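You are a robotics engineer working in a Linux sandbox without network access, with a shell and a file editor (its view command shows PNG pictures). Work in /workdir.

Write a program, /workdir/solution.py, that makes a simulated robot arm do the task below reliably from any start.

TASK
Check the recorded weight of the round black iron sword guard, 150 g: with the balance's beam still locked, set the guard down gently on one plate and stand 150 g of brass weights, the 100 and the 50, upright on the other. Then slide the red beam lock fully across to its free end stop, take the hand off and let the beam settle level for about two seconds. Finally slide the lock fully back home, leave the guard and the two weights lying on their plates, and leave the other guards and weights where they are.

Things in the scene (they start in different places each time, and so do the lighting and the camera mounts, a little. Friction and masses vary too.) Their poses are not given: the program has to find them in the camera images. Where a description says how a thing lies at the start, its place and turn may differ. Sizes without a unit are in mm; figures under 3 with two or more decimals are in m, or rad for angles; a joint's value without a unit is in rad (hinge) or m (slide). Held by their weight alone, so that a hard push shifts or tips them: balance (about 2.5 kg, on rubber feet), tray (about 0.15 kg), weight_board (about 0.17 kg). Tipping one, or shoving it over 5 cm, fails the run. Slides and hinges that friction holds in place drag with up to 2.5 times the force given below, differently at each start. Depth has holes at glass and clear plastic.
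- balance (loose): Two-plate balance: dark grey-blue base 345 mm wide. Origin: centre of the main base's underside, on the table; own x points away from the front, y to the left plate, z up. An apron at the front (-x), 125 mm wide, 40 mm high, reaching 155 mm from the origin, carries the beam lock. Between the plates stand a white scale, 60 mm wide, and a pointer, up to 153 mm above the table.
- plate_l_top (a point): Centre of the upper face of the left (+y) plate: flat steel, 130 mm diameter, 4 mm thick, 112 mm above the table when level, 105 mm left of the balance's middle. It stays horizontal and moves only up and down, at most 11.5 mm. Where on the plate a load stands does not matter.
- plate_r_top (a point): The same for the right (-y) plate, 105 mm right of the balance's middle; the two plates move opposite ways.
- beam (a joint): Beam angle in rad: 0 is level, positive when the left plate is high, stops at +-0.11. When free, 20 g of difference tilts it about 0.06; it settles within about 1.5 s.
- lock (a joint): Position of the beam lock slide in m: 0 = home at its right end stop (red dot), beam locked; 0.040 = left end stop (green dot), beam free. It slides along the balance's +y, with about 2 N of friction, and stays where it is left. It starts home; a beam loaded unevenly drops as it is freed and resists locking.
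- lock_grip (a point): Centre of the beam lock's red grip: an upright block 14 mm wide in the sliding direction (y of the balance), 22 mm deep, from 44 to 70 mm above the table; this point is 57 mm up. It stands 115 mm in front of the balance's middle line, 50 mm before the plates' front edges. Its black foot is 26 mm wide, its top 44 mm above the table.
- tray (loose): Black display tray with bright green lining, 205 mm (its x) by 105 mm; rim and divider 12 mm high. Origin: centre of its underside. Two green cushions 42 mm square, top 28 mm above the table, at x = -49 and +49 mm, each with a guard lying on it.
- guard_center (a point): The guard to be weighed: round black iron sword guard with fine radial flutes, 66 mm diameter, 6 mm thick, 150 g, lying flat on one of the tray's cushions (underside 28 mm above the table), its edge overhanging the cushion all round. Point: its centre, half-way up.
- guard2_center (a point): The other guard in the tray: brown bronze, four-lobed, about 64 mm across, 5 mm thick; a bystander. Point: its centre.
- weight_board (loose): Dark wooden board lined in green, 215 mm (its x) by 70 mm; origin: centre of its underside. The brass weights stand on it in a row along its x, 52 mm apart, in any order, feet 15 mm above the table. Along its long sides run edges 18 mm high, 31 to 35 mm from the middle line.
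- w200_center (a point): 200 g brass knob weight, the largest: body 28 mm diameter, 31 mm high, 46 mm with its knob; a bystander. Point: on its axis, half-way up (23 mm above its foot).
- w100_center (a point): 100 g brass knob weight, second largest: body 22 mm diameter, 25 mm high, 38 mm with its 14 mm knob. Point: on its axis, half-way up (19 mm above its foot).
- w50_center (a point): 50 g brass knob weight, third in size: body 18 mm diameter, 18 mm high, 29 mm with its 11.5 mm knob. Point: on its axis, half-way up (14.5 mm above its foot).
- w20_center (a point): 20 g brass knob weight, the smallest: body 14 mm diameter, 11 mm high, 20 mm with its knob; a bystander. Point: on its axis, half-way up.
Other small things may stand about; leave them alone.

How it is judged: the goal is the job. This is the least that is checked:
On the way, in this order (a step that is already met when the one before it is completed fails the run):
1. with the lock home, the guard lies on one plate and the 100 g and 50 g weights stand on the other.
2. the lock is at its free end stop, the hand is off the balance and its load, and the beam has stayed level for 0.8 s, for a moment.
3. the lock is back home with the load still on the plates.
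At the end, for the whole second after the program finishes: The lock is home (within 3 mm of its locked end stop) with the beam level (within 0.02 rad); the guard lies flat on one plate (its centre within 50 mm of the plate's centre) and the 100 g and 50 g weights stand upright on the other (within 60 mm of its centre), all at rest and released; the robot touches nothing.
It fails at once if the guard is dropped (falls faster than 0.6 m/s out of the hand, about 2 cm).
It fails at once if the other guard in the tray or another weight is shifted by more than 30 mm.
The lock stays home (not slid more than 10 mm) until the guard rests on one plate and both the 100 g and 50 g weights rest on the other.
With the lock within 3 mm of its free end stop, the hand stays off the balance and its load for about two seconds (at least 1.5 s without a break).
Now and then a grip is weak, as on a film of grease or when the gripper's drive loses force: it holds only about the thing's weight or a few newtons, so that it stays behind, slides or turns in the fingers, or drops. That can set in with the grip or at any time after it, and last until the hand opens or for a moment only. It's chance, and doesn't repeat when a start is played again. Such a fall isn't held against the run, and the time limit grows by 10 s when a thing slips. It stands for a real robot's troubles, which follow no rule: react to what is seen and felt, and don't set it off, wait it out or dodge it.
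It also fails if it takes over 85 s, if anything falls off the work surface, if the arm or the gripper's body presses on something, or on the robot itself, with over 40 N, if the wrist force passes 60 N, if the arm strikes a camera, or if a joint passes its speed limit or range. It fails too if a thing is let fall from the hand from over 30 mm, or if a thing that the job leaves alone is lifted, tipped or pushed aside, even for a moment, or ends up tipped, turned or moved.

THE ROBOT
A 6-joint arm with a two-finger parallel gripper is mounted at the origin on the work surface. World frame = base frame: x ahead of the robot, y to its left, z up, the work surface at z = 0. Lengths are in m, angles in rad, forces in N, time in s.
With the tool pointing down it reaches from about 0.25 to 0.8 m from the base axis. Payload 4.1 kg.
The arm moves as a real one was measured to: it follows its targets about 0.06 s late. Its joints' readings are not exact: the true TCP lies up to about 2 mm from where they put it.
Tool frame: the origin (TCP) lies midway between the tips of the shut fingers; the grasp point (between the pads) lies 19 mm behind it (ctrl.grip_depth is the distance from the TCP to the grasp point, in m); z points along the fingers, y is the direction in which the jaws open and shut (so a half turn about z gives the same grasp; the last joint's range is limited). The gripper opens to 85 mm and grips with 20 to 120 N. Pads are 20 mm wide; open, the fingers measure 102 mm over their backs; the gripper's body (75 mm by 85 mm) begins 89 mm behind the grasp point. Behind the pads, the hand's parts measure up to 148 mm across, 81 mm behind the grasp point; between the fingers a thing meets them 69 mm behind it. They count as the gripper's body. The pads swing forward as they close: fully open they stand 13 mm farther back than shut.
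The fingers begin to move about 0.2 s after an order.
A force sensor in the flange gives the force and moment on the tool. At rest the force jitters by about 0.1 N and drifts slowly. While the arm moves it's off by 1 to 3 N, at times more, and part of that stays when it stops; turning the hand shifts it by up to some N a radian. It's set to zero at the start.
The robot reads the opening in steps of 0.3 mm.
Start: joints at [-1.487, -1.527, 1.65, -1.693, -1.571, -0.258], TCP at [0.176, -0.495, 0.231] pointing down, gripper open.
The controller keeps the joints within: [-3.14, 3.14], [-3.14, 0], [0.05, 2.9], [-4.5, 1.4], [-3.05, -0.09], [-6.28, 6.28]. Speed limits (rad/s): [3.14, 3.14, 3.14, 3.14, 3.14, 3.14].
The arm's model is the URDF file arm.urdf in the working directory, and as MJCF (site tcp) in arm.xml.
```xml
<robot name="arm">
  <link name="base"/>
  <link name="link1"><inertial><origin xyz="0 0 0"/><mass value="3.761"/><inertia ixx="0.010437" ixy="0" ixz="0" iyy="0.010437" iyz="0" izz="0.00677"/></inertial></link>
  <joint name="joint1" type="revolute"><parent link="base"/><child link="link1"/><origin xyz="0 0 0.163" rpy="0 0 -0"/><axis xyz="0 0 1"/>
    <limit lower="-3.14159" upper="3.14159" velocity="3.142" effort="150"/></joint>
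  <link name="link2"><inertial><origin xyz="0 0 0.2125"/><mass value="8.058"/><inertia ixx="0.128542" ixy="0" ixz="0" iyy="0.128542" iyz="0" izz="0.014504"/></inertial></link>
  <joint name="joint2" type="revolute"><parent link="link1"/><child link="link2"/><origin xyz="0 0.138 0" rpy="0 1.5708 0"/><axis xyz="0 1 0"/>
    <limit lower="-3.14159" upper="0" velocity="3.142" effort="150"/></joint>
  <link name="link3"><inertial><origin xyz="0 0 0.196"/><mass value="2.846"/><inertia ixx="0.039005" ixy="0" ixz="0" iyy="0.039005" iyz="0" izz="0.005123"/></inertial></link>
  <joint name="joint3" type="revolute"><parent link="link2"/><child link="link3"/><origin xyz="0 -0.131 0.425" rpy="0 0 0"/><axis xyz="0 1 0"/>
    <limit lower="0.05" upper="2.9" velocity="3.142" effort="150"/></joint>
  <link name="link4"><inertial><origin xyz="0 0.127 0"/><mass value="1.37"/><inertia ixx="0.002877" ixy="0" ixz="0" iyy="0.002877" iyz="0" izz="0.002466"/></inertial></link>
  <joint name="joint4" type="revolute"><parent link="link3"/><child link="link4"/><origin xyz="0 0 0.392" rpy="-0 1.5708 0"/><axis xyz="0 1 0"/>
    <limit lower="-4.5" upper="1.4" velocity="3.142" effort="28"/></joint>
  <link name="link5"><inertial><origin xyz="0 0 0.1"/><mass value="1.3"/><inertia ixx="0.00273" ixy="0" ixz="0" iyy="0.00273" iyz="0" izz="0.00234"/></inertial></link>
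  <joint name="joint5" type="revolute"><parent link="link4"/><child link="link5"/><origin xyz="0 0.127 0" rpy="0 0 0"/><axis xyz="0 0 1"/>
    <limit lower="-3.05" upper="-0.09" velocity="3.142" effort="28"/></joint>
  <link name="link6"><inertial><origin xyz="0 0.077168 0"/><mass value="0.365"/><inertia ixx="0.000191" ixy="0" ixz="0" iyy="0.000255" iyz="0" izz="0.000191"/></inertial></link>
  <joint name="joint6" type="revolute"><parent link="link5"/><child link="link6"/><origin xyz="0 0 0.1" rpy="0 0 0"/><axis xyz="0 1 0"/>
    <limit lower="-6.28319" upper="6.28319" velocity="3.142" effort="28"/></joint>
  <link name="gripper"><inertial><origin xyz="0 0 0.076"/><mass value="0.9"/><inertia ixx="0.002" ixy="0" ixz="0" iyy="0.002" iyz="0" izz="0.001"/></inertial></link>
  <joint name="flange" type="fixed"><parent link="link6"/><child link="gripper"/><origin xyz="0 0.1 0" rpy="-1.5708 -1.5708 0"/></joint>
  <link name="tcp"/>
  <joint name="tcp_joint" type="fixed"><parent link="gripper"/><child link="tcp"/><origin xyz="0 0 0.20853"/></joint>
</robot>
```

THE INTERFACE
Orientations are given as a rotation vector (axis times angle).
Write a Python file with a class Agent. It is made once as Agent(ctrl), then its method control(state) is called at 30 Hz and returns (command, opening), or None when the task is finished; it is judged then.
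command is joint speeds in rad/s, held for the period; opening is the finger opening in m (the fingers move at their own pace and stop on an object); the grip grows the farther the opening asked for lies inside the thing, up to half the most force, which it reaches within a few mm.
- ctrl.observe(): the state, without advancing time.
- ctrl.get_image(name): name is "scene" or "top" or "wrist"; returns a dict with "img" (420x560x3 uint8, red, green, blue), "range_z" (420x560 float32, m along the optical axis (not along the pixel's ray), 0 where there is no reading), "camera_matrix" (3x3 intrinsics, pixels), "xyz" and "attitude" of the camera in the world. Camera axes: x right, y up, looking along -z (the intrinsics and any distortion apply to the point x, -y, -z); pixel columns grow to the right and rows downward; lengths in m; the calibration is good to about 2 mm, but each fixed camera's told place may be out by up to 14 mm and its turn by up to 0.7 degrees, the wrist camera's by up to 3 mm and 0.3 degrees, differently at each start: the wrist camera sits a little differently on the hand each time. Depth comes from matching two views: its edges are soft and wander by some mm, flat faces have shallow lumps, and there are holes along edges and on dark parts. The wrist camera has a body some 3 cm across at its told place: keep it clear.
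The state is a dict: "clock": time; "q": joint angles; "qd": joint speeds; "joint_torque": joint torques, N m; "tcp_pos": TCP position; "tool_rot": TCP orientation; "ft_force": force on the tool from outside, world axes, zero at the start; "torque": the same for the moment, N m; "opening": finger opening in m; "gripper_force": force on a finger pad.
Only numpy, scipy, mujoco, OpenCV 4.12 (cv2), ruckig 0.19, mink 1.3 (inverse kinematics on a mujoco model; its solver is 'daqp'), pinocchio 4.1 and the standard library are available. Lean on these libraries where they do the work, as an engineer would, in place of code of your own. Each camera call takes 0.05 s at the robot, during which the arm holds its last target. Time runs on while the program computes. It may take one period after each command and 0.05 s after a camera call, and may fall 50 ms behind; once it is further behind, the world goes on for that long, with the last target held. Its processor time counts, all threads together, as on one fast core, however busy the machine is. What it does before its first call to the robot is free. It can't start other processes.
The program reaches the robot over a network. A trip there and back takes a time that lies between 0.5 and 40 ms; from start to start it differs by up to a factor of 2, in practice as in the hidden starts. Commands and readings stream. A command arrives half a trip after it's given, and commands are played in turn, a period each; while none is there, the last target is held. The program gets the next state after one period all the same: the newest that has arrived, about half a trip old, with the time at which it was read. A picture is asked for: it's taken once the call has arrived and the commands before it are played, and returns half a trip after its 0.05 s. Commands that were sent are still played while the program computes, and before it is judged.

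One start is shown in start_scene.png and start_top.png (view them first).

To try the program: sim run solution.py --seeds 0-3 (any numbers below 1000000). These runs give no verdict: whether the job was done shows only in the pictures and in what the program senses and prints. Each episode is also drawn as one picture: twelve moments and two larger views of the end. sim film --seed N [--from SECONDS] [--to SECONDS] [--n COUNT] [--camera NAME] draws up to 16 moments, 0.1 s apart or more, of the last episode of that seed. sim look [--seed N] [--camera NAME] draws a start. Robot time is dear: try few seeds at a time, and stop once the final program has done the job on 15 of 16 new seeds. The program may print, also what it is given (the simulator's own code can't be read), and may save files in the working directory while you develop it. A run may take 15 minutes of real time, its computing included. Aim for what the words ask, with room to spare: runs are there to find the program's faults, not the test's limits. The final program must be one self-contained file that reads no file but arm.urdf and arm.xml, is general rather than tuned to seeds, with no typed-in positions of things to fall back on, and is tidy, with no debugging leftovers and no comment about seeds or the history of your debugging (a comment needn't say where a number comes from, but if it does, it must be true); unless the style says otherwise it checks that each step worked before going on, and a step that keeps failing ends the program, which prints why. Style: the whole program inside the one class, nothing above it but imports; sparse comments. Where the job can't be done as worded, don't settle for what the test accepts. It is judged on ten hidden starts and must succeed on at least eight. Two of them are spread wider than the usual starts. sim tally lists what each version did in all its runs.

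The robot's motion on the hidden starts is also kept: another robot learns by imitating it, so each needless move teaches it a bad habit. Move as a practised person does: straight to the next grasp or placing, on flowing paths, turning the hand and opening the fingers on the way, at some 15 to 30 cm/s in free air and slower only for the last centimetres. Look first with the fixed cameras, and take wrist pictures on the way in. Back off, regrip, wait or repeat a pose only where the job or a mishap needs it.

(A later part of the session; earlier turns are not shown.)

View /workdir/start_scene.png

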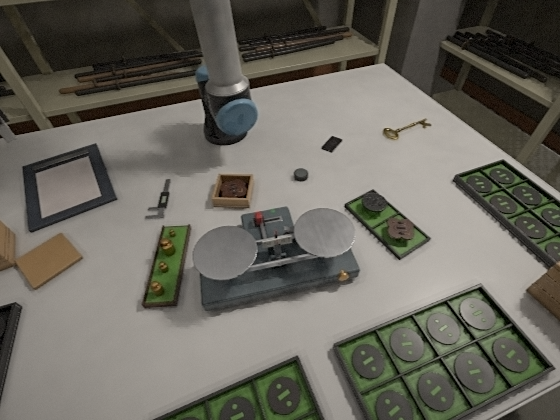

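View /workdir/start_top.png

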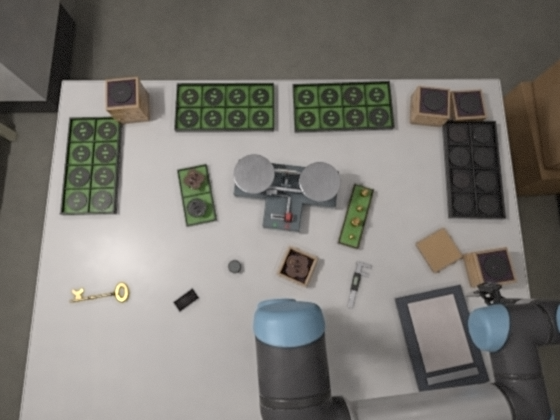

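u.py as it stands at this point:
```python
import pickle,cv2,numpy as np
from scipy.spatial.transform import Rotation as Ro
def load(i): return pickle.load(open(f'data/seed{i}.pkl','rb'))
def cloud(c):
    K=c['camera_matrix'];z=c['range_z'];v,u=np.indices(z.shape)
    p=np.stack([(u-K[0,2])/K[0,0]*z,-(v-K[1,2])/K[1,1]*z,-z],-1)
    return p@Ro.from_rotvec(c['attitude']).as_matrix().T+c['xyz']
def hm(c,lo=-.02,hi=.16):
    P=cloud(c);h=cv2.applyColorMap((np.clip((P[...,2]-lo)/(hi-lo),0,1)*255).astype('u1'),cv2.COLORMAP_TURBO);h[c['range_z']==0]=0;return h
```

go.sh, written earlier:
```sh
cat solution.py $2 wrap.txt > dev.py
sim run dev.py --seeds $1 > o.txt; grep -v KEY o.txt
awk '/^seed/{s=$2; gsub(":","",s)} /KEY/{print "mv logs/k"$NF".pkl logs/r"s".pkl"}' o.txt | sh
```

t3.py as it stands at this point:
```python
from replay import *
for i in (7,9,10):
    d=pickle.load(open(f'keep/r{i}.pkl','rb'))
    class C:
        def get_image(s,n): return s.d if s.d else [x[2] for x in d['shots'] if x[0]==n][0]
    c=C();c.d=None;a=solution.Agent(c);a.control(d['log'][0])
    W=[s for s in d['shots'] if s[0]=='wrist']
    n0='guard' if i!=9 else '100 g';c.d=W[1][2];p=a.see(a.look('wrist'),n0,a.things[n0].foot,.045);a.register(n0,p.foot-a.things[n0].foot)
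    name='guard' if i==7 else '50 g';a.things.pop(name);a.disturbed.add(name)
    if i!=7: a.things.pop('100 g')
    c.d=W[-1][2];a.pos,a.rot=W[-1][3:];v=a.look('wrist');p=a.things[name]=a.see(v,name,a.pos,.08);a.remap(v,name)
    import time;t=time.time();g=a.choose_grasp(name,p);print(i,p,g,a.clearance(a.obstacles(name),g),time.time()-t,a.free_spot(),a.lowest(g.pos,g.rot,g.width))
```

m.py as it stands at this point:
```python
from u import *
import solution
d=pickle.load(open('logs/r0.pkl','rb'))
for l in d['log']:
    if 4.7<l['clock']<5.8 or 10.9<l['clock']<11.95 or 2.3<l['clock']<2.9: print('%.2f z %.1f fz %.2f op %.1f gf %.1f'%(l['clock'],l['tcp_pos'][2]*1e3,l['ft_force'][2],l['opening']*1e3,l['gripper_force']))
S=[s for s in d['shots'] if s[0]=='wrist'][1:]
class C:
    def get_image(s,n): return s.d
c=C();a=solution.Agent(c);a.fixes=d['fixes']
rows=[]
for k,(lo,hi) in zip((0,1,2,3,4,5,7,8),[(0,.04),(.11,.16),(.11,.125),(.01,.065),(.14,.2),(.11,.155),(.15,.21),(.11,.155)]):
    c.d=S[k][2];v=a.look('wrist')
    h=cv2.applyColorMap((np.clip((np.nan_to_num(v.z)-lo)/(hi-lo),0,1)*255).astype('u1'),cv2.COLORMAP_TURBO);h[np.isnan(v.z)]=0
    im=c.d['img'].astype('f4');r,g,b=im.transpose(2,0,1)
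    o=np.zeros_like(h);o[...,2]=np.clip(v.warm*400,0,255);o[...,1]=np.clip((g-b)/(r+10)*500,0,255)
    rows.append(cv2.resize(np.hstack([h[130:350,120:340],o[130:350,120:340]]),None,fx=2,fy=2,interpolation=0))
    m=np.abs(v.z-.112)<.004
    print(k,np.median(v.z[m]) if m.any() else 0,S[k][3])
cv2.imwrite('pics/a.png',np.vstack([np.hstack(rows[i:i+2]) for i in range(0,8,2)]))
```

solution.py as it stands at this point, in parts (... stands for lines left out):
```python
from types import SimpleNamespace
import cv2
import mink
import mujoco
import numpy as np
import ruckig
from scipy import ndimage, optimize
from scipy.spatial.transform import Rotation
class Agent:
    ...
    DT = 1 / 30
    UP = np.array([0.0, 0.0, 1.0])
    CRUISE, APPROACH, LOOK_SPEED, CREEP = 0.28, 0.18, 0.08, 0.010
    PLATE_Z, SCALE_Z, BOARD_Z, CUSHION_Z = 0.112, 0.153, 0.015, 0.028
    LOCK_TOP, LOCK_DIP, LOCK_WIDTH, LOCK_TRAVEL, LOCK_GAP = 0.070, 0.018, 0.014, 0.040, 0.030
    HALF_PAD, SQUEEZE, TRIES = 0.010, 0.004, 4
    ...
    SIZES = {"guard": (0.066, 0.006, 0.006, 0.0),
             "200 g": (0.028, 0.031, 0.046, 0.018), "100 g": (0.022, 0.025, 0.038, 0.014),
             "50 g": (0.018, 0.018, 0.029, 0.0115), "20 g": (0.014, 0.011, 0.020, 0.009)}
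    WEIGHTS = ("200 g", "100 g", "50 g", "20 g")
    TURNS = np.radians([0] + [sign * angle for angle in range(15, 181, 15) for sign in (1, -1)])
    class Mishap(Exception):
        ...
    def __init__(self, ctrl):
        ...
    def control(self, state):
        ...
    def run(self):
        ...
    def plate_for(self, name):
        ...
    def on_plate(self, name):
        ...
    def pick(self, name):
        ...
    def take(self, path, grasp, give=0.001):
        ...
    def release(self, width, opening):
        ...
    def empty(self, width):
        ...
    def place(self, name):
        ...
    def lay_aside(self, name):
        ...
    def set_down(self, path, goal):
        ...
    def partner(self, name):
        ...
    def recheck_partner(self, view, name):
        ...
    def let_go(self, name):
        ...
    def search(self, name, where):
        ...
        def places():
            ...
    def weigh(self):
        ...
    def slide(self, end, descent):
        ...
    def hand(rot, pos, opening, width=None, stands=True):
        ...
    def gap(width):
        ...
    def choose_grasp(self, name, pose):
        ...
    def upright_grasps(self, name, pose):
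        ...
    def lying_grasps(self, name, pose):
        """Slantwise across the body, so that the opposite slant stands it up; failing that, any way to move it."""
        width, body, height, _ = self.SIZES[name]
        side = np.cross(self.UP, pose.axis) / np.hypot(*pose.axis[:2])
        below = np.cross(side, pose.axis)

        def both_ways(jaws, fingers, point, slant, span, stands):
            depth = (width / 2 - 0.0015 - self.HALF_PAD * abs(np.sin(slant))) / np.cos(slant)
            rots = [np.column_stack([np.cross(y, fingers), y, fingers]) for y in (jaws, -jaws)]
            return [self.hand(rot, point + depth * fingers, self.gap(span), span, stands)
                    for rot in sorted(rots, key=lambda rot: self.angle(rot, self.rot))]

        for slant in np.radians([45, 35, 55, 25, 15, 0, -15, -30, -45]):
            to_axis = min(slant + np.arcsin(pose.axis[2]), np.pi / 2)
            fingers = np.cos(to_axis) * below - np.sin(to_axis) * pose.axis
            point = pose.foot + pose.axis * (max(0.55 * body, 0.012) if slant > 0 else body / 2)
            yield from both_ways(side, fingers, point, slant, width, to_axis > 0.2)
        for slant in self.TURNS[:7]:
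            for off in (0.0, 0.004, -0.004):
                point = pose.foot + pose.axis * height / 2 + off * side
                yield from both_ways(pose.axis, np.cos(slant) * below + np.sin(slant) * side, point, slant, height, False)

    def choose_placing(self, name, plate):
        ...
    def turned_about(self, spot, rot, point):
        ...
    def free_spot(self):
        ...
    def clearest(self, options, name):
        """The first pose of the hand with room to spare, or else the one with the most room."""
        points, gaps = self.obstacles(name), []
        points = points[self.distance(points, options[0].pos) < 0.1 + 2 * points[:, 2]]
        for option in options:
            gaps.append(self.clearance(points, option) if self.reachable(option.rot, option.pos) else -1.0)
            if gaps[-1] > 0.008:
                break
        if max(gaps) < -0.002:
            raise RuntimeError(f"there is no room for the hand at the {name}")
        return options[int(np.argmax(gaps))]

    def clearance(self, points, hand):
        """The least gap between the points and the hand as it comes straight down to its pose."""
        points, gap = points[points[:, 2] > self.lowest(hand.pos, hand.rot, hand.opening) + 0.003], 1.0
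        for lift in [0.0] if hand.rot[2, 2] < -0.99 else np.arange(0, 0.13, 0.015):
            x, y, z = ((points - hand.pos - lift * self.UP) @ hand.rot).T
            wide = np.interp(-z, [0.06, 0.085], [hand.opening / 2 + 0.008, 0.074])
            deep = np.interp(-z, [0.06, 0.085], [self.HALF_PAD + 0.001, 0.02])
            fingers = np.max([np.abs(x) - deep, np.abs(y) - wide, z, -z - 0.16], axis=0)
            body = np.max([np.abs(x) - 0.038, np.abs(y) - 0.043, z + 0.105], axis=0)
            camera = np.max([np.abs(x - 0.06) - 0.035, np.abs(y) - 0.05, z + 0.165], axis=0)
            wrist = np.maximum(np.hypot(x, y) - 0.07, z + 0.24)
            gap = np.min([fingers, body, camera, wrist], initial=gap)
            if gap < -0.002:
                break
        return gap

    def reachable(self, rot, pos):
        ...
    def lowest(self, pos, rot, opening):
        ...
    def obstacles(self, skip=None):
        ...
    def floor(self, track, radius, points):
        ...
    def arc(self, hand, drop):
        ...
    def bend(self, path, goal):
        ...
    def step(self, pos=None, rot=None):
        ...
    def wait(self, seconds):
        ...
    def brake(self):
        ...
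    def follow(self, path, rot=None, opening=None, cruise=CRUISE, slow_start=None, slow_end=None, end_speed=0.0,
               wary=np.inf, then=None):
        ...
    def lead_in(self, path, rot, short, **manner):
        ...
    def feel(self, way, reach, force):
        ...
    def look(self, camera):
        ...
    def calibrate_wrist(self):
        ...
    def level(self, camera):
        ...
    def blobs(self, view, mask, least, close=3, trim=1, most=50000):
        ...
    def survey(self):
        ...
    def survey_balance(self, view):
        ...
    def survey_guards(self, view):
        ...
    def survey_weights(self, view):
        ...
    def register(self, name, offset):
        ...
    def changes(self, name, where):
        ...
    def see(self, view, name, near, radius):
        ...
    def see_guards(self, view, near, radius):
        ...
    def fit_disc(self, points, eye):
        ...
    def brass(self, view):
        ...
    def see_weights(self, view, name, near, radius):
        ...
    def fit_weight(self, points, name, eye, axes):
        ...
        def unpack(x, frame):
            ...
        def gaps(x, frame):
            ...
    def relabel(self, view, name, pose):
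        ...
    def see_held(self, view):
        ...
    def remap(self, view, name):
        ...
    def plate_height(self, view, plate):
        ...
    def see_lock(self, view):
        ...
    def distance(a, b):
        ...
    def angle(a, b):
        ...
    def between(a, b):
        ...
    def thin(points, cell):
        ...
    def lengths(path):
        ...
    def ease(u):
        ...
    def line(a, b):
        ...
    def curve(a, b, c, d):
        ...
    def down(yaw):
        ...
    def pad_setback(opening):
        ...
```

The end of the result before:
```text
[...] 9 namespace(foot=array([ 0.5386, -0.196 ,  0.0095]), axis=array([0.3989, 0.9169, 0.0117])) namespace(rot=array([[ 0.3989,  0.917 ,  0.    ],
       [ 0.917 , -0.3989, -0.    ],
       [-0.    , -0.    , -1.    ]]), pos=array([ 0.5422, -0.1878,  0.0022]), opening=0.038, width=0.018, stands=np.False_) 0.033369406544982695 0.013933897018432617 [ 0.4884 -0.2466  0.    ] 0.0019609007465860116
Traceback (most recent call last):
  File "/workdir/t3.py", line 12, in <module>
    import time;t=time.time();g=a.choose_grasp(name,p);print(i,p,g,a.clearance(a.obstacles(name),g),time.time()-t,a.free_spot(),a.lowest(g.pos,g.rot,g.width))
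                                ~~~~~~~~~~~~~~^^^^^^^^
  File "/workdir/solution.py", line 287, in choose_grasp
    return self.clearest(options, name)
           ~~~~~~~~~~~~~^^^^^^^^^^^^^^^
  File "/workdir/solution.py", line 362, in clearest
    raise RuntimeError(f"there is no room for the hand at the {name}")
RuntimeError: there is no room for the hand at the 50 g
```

```bash
cd /workdir; sed -i 's/for off in (0.0, 0.004, -0.004):/for off in (0.0, 0.004, -0.004, 0.007, -0.007):/' solution.py; python t3.py 2>&1 | tail -3
cat >> t3.py <<'E'
E
sed 's/^    import time.*/    O=list(a.lying_grasps(name,p)) if i==10 else [];P=a.obstacles(name)\n    for g in O[18:40:2]:\n        Q=P[a.distance(P,g.pos)<.2];g.opening=g.width+.009\n        while len(Q)>1:\n            h=len(Q)\/\/2;Q=Q[:h] if a.clearance(Q[:h],g)<=a.clearance(Q[h:],g) else Q[h:]\n        print(g.rot[:,2],a.reachable(g.rot,g.pos),round(a.clearance(P,g),4),Q[0],(Q[0]-g.pos)@g.rot)/' t3.py > t4.py; python t4.py
```

```text
  File "/workdir/solution.py", line 362, in clearest
    raise RuntimeError(f"there is no room for the hand at the {name}")
RuntimeError: there is no room for the hand at the 50 g
[ 0.0019 -0.0011 -1.    ] True -0.0158 [0.632  0.2234 0.0984] [-0.0042  0.0562 -0.0987]
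[ 0.0019 -0.0011 -1.    ] True -0.0118 [0.632  0.2234 0.0984] [-0.0082  0.0562 -0.0987]
[ 0.0019 -0.0011 -1.    ] True -0.0178 [0.632  0.2234 0.0984] [-0.0002  0.0562 -0.0987]
[ 0.0019 -0.0011 -1.    ] True -0.0092 [0.64   0.2201 0.11  ] [-0.01    0.0648 -0.1103]
[ 0.0019 -0.0011 -1.    ] True -0.0172 [0.632  0.2234 0.0984] [ 0.0028  0.0562 -0.0987]
[ 0.133   0.222  -0.9659] True -0.0182 [0.6117 0.2061 0.11  ] [-0.0018  0.0475 -0.112 ]
[ 0.133   0.222  -0.9659] True -0.0188 [0.601  0.2177 0.11  ] [-0.0012  0.0324 -0.1119]
[ 0.133   0.222  -0.9659] True -0.0198 [0.5985 0.2111 0.11  ] [-0.0002  0.0336 -0.1116]
[ 0.133   0.222  -0.9659] True -0.0199 [0.6077 0.2186 0.11  ] [-0.0001  0.0377 -0.1116]
[ 0.133   0.222  -0.9659] True -0.0193 [0.5882 0.213  0.11  ] [-0.0007  0.0238 -0.1118]
[-0.1293 -0.2242 -0.9659] True -0.0028 [0.5775 0.2733 0.0173] [ 0.0082 -0.0163 -0.0179]
```

```bash
cd /workdir; sed -i 's/O\[18:40:2\]/O[38:48:2]+O[58:68:2]/' t4.py; python t4.py
```

```text
[-0.1293 -0.2242 -0.9659] True -0.0028 [0.5775 0.2733 0.0173] [ 0.0082 -0.0163 -0.0179]
[-0.1293 -0.2242 -0.9659] True -0.0067 [0.5775 0.2733 0.0173] [ 0.0043 -0.0163 -0.0169]
[-0.1293 -0.2242 -0.9659] True -0.0023 [0.5987 0.2337 0.0391] [-0.0163  0.0222 -0.0339]
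[-0.1293 -0.2242 -0.9659] True -0.0096 [0.5775 0.2733 0.0173] [ 0.0014 -0.0163 -0.0161]
[-0.1293 -0.2242 -0.9659] True -0.0031 [0.6002 0.2357 0.0369] [-0.0103  0.0225 -0.0332]
[-0.2518 -0.432  -0.866 ] True -0.0064 [0.5775 0.2733 0.0173] [ 0.0046 -0.0163 -0.0174]
[-0.2518 -0.432  -0.866 ] False -0.0099 [0.5775 0.2733 0.0173] [ 0.0011 -0.0163 -0.0154]
[-0.2518 -0.432  -0.866 ] True -0.003 [0.5775 0.2733 0.0173] [ 0.008  -0.0163 -0.0194]
[-0.2518 -0.432  -0.866 ] False -0.0109 [0.5796 0.2743 0.0177] [-0.0001 -0.0149 -0.0151]
[-0.2518 -0.432  -0.866 ] True -0.0024 [0.5858 0.2388 0.0115] [-0.0086  0.0083 -0.003 ]
```

```bash
cd /workdir; sed -i 's/if max(gaps) < -0.002:/if max(gaps) < -0.004:/; s/if gap < -0.002:/if gap < -0.004:/' solution.py
(echo 'PLAN={"guard":(0.0,0.01),"50 g":(0.0,0.01)}'; cat drop.txt; cat <<'E'

_C = Agent
class Agent(_C):
    def survey(s):
        _C.survey(s); t = s.things; t['100 g'], t['200 g'] = t['200 g'], t['100 g']
    def upright_grasps(s, name, pose):
        g = list(_C.upright_grasps(s, name, pose)); return g[39:52] if name != '50 g' else g
    def pick(s, name):
        yield from _C.pick(s, name)
        s.held.axis = -s.UP; s.held.foot = np.array([0, 0, -.006 if name == 'guard' else .004])
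E
) > d2.txt; sh go.sh 11 d2.txt| grep -v drawn
(echo 'PLAN={"guard":(0.2,1.2),"50 g":(0.3,1.2),"100 g":(0.15,1.3)}'; cat drop.txt) > d1.txt; sh go.sh 9,12,13,14 d1.txt | grep -v drawn
```

```text
seed 11: ran (39.48 s)
  peaks (forces smoothed over 0.04 s; joint_speed as a share of its limit): {'wrist_N': 17.6, 'joint_speed': 0.73}
  printed:
    1.6 fit 100 g [ 0.4121 -0.3256  0.0214] [ 0.06 -0.06  1.  ] 1.02
    3.2 fit 100 g [ 0.4674 -0.3392  0.0144] [0.02 0.01 1.  ] 0.72
    6.0 fit 100 g [-0.0049  0.0006  0.0079] [ 0.54 -0.01 -0.84] 0.66
    7.9 fit 100 g [ 0.5705 -0.1705  0.1098] [0.03 0.04 1.  ] 0.63
    10.0 fit 50 g [ 0.5785 -0.3602  0.0147] [-0.06 -0.    1.  ] 0.64
    11.1 DROP 50 g [ 0.577 -0.36   0.02 ]
    50 g: slipped out of the fingers
    12.7 fit 50 g [ 0.5768 -0.3602  0.0146] [-0.01  0.07  1.  ] 0.76
    13.0 fit 50 g [ 0.5761 -0.3598  0.0146] [0.04 0.04 1.  ] 0.76
    13.5 fit 50 g [ 0.5764 -0.3594  0.0146] [ 0.02 -0.    1.  ] 0.6
    15.8 fit 50 g [ 0.0001 -0.      0.0038] [ 0.02 -0.04 -1.  ] 0.79
    17.0 fit 50 g [ 0.5633 -0.2127  0.1101] [0.   0.02 1.  ] 0.5
    17.0 fit 100 g [ 0.5708 -0.1706  0.1097] [ 0. -0.  1.] 0.53
    19.6 disc [0.3905 0.3228 0.0278] [0.   0.01 1.  ] 30.3
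    20.8 DROP guard [0.399 0.322 0.029]
    guard: slipped out of the fingers
    22.5 disc [0.39   0.3201 0.0275] [0.01 0.   1.  ] 29.5
    22.8 disc [0.3898 0.3211 0.0274] [0.   0.01 1.  ] 30.0
    23.2 disc [0.3899 0.3219 0.0274] [0.   0.01 1.  ] 29.8
    26.9 disc [-0.0072 -0.     -0.0046] [ 0.5  -0.01 -0.87] 32.2
    29.2 disc [0.5908 0.0169 0.1131] [0.   0.01 1.  ] 31.8
    30.7 lock [ 0.474   0.0388 -0.051 ] 0.0009
    33.7 lock [ 0.4744 -0.0016 -0.0511] 0.0402
    38.0 lock [ 0.474  0.038 -0.051] 0.0011
    The beam settled level (-0.012 rad): the guard weighs 150 g.
1 run
seed 9: ran (53.33 s)
  peaks (forces smoothed over 0.04 s; joint_speed as a share of its limit): {'wrist_N': 10.04, 'joint_speed': 0.7}
  printed:
    1.9 fit 100 g [ 0.5316 -0.3801  0.0162] [0.   0.07 1.  ] 0.73
    4.1 DROP 100 g [ 0.605 -0.219  0.161]
    100 g: slipped out of the fingers
    5.6 fit 100 g [ 0.6439 -0.1739  0.0116] [-0.11 -0.99  0.03] 0.62
    5.9 fit 100 g [ 0.6443 -0.174   0.0115] [-0.13 -0.99  0.03] 0.6
    6.6 fit 100 g [ 0.6426 -0.1737  0.0117] [-0.08 -1.   -0.  ] 0.57
    12.1 fit 100 g [0.0096 0.0004 0.0077] [-0.67 -0.04 -0.74] 0.84
    13.5 fit 100 g [ 0.6227 -0.0759  0.1115] [0.03 0.01 1.  ] 0.62
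    16.1 fit 50 g [ 0.4288 -0.3664  0.0156] [-0.09  0.04  1.  ] 0.66
    18.1 DROP 50 g [ 0.518 -0.263  0.151]
    50 g: slipped out of the fingers
    19.6 fit 50 g [ 0.5766 -0.2034  0.0099] [0.3  0.95 0.  ] 0.56
    19.9 fit 50 g [ 0.5766 -0.2035  0.0101] [ 0.3   0.96 -0.01] 0.56
    20.5 fit 50 g [ 0.5758 -0.2021  0.0094] [0.3  0.95 0.02] 0.53
    24.4 fit 50 g [ 0.5256 -0.2917  0.0097] [ 0.28  0.96 -0.01] 0.56
    25.4 fit 50 g [ 0.5253 -0.2916  0.0096] [0.3  0.95 0.  ] 0.47
    29.8 fit 50 g [ 0.0101 -0.0006  0.0037] [-0.82  0.04 -0.57] 0.6
    31.4 fit 50 g [ 0.6596 -0.1032  0.1107] [-0.02  0.01  1.  ] 0.62
    31.4 fit 100 g [ 0.6232 -0.0765  0.1114] [ 0.05 -0.01  1.  ] 0.69
    33.8 disc [0.3555 0.254  0.0286] [-0.    0.01  1.  ] 30.5
    35.9 DROP guard [0.508 0.179 0.152]
    guard: slipped out of the fingers
    37.4 disc [ 0.6417 -0.0572  0.1069] [-0.    0.01  1.  ] 52.3
    37.4 disc [ 0.5463 -0.0345  0.0368] [0.   0.01 1.  ] 47.0
    38.5 disc [0.5211 0.1537 0.0012] [-0.  0.  1.] 30.8
    38.7 disc [0.5205 0.1538 0.0012] [0.   0.01 1.  ] 30.7
    39.4 disc [0.5198 0.1544 0.001 ] [0. 0. 1.] 31.1
    41.8 disc [-0.0005 -0.     -0.0053] [-0. -0. -1.] 32.6
    43.3 disc [0.6265 0.1207 0.1149] [-0.    0.01  1.  ] 31.9
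    44.5 lock [ 0.5226  0.0515 -0.0525] 0.0007
    47.5 lock [ 0.5222  0.0117 -0.0525] 0.04
    51.9 lock [ 0.5226  0.0517 -0.0524] 0.0003
    The beam settled level (-0.000 rad): the guard weighs 150 g.
seed 12: ran (41.83 s)
  peaks (forces smoothed over 0.04 s; joint_speed as a share of its limit): {'wrist_N': 13.42, 'joint_speed': 0.73}
  printed:
    2.1 disc [ 0.5366 -0.197   0.0285] [0.01 0.   1.  ] 30.0
    4.1 DROP guard [ 0.592 -0.112  0.153]
    guard: slipped out of the fingers
    5.6 disc [ 0.629  -0.0563  0.1114] [0. 0. 1.] 31.0
    5.9 disc [ 0.6292 -0.0565  0.1113] [0. 0. 1.] 31.3
    7.9 fit 100 g [0.4656 0.4316 0.0157] [-0.04  0.02  1.  ] 0.67
    9.6 DROP 100 g [0.486 0.405 0.11 ]
    100 g: slipped out of the fingers
    11.3 fit 100 g [0.5508 0.3198 0.0112] [ 0.56 -0.83  0.01] 0.76
    11.6 fit 100 g [0.5505 0.3199 0.0116] [ 0.57 -0.82 -0.01] 0.63
    12.1 fit 100 g [0.5503 0.3203 0.0115] [ 0.58 -0.82 -0.01] 0.74
    17.2 fit 100 g [ 0.012  -0.0002  0.0006] [-0.9   0.02 -0.44] 0.48
    18.7 fit 100 g [0.6305 0.1676 0.1138] [ 0.05 -0.01  1.  ] 1.09
    21.1 fit 50 g [0.5238 0.4518 0.0157] [-0.08  0.01  1.  ] 0.65
    23.0 DROP 50 g [0.545 0.406 0.161]
    50 g: slipped out of the fingers
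    24.6 fit 50 g [0.6041 0.3092 0.0093] [ 0.69 -0.73  0.02] 0.58
    24.9 fit 50 g [0.6041 0.3089 0.0097] [ 0.7  -0.71 -0.01] 0.59
    25.4 fit 50 g [0.6044 0.3096 0.0095] [ 0.66 -0.75  0.  ] 0.65
    29.6 fit 50 g [-0.0112  0.0009 -0.002 ] [ 0.97 -0.04 -0.23] 0.69
    31.1 fit 50 g [0.6699 0.1476 0.1113] [0.08 0.06 1.  ] 1.06
    31.1 fit 100 g [0.6326 0.1675 0.1122] [-0.01  0.03  1.  ] 0.75
    33.0 lock [ 0.5188 -0.0963 -0.0521] 0.0002
    35.9 lock [ 0.5185 -0.1365 -0.0521] 0.0394
    40.4 lock [ 0.5187 -0.0965 -0.0521] 0.0001
    The beam settled level (-0.008 rad): the guard weighs 150 g.
seed 13: ran (45.86 s)
  peaks (forces smoothed over 0.04 s; joint_speed as a share of its limit): {'wrist_N': 12.07, 'joint_speed': 0.72}
  printed:
    1.8 disc [ 0.5185 -0.382   0.0292] [0.   0.01 1.  ] 30.0
    4.0 DROP guard [ 0.59  -0.236  0.155]
    4.2 disc [ 0.0002 -0.0002 -0.0063] [ 0.   -0.01 -1.  ] 32.8
    guard: slipped out of the fingers
    5.5 disc [ 0.6073 -0.2016  0.1117] [0.   0.01 1.  ] 30.7
    5.8 disc [ 0.607  -0.2019  0.1117] [0.   0.01 1.  ] 31.1
    8.5 fit 100 g [0.4798 0.457  0.0161] [-0.03  0.    1.  ] 0.68
    10.3 DROP 100 g [0.498 0.405 0.131]
    100 g: slipped out of the fingers
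    11.6 fit 100 g [0.5331 0.3022 0.0112] [ 0.32 -0.95  0.01] 0.7
    11.8 fit 100 g [0.5333 0.3019 0.0115] [ 0.33 -0.94  0.01] 0.62
    12.4 fit 100 g [0.534  0.3035 0.0119] [ 0.26 -0.97 -0.01] 0.59
    16.9 fit 100 g [0.0088 0.     0.0075] [-0.69 -0.01 -0.72] 0.84
    18.3 fit 100 g [0.6065 0.0541 0.1146] [ 0.23 -0.66  0.72] 2.14
    100 g: not resting on its plate
    20.6 fit 100 g [0.6151 0.0258 0.1146] [-0.03  0.03  1.  ] 0.63
    20.9 fit 100 g [0.6145 0.0257 0.1146] [0.   0.03 1.  ] 0.68
    22.9 fit 50 g [0.3792 0.4659 0.0157] [-0.05  0.04  1.  ] 0.63
    24.4 DROP 50 g [0.38  0.463 0.074]
    50 g: slipped out of the fingers
    25.8 fit 50 g [0.4048 0.3394 0.0101] [-0.01  1.   -0.03] 0.51
    26.1 fit 50 g [0.4049 0.339  0.0104] [-0.04  1.   -0.07] 0.56
    26.6 fit 50 g [0.4047 0.3396 0.0098] [-0.03  1.   -0.05] 0.54
    31.4 fit 50 g [0.0086 0.0004 0.0028] [-0.82  0.   -0.58] 0.61
    32.8 fit 50 g [ 0.6015 -0.0173  0.1111] [ 0.73 -0.05  0.68] 2.09
    32.8 fit 100 g [0.612  0.0268 0.111 ] [0.08 0.01 1.  ] 1.31
    50 g: not resting on its plate
    35.7 fit 50 g [ 0.627  -0.0172  0.1138] [-0.07 -0.01  1.  ] 0.7
    35.9 fit 50 g [ 0.6265 -0.0181  0.1138] [-0.03  0.04  1.  ] 0.62
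    36.9 lock [ 0.5036  0.0769 -0.0524] 0.0002
    40.0 lock [ 0.5037  0.0365 -0.0524] 0.0398
    44.4 lock [ 0.5038  0.0762 -0.0524] 0.0004
    The beam settled level (-0.001 rad): the guard weighs 150 g.
seed 14: ran (14.89 s)
  peaks (forces smoothed over 0.04 s; joint_speed as a share of its limit): {'wrist_N': 2.63, 'joint_speed': 0.62}
  printed:
    1.6 fit 100 g [ 0.4303 -0.3355  0.0149] [-0.03  0.04  1.  ] 0.76
    3.6 DROP 100 g [ 0.514 -0.291  0.145]
    100 g: slipped out of the fingers
    5.1 fit 100 g [ 5.960e-01 -2.517e-01  2.000e-04] [-0.03 -0.01  1.  ] 0.78
    5.4 fit 100 g [ 5.964e-01 -2.526e-01  5.000e-04] [-0.05  0.02  1.  ] 0.72
    6.1 fit 100 g [ 5.953e-01 -2.522e-01  4.000e-04] [-0.01  0.02  1.  ] 0.57
    9.8 fit 100 g [ 0.0267 -0.0032 -0.0058] [-0.88  0.04 -0.48] 1.1
    Stopped: the 100 g met no support
4 run
```

```bash
cd /workdir; cp logs/r13.pkl logs/r14.pkl keep/; cat > m.py <<'E'
from u import *
import solution
a=solution.Agent(None);rows=[]
for i,ts in((14,(6.1,9.8)),(13,(18.3,32.8))):
    d=pickle.load(open(f'keep/r{i}.pkl','rb'));a.fixes=d['fixes']
    for t in ts:
        s=min([s for s in d['shots'] if s[0]=='wrist'],key=lambda s:abs(s[1]-t))
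        a.ctrl=type('C',(),{'get_image':lambda _,n:s[2]})();v=a.look('wrist')
        m=np.repeat(np.uint8(a.brass(v))[...,None]*255,3,2);print(i,t,s[3].round(4),s[4][:,2].round(2))
        rows.append(np.vstack([s[2]['img'][...,::-1],m])[:,60:500])
cv2.imwrite('pics/a.png',np.hstack(rows))
E
python m.py; python pl.py 14 5 14
```

View /workdir/pics/a.png

```text
14 6.1 [ 0.5953 -0.252   0.0951] [-0.  0. -1.]
14 9.8 [ 0.6933 -0.2036  0.16  ] [ 0.46 -0.2  -0.87]
13 18.3 [0.6153 0.0258 0.1251] [ 0.19 -0.69 -0.7 ]
13 32.8 [ 0.6279 -0.0156  0.1195] [ 0.81  0.25 -0.53]
0.00 pick/lead_in/follow | 1.65 pick/take/follow | 2.50 pick/take | 2.77 place/lead_in/follow | 4.07 let_go/brake | 4.20 let_go/wait | 4.50 search/follow | 4.93 search/wait | 5.42 pick/lead_in/follow | 6.10 pick/take/follow | 7.95 pick/take | 8.22 place/lead_in/follow | 11.90 place/set_down/follow | 12.30 place/set_down/feel | 13.50  |
```

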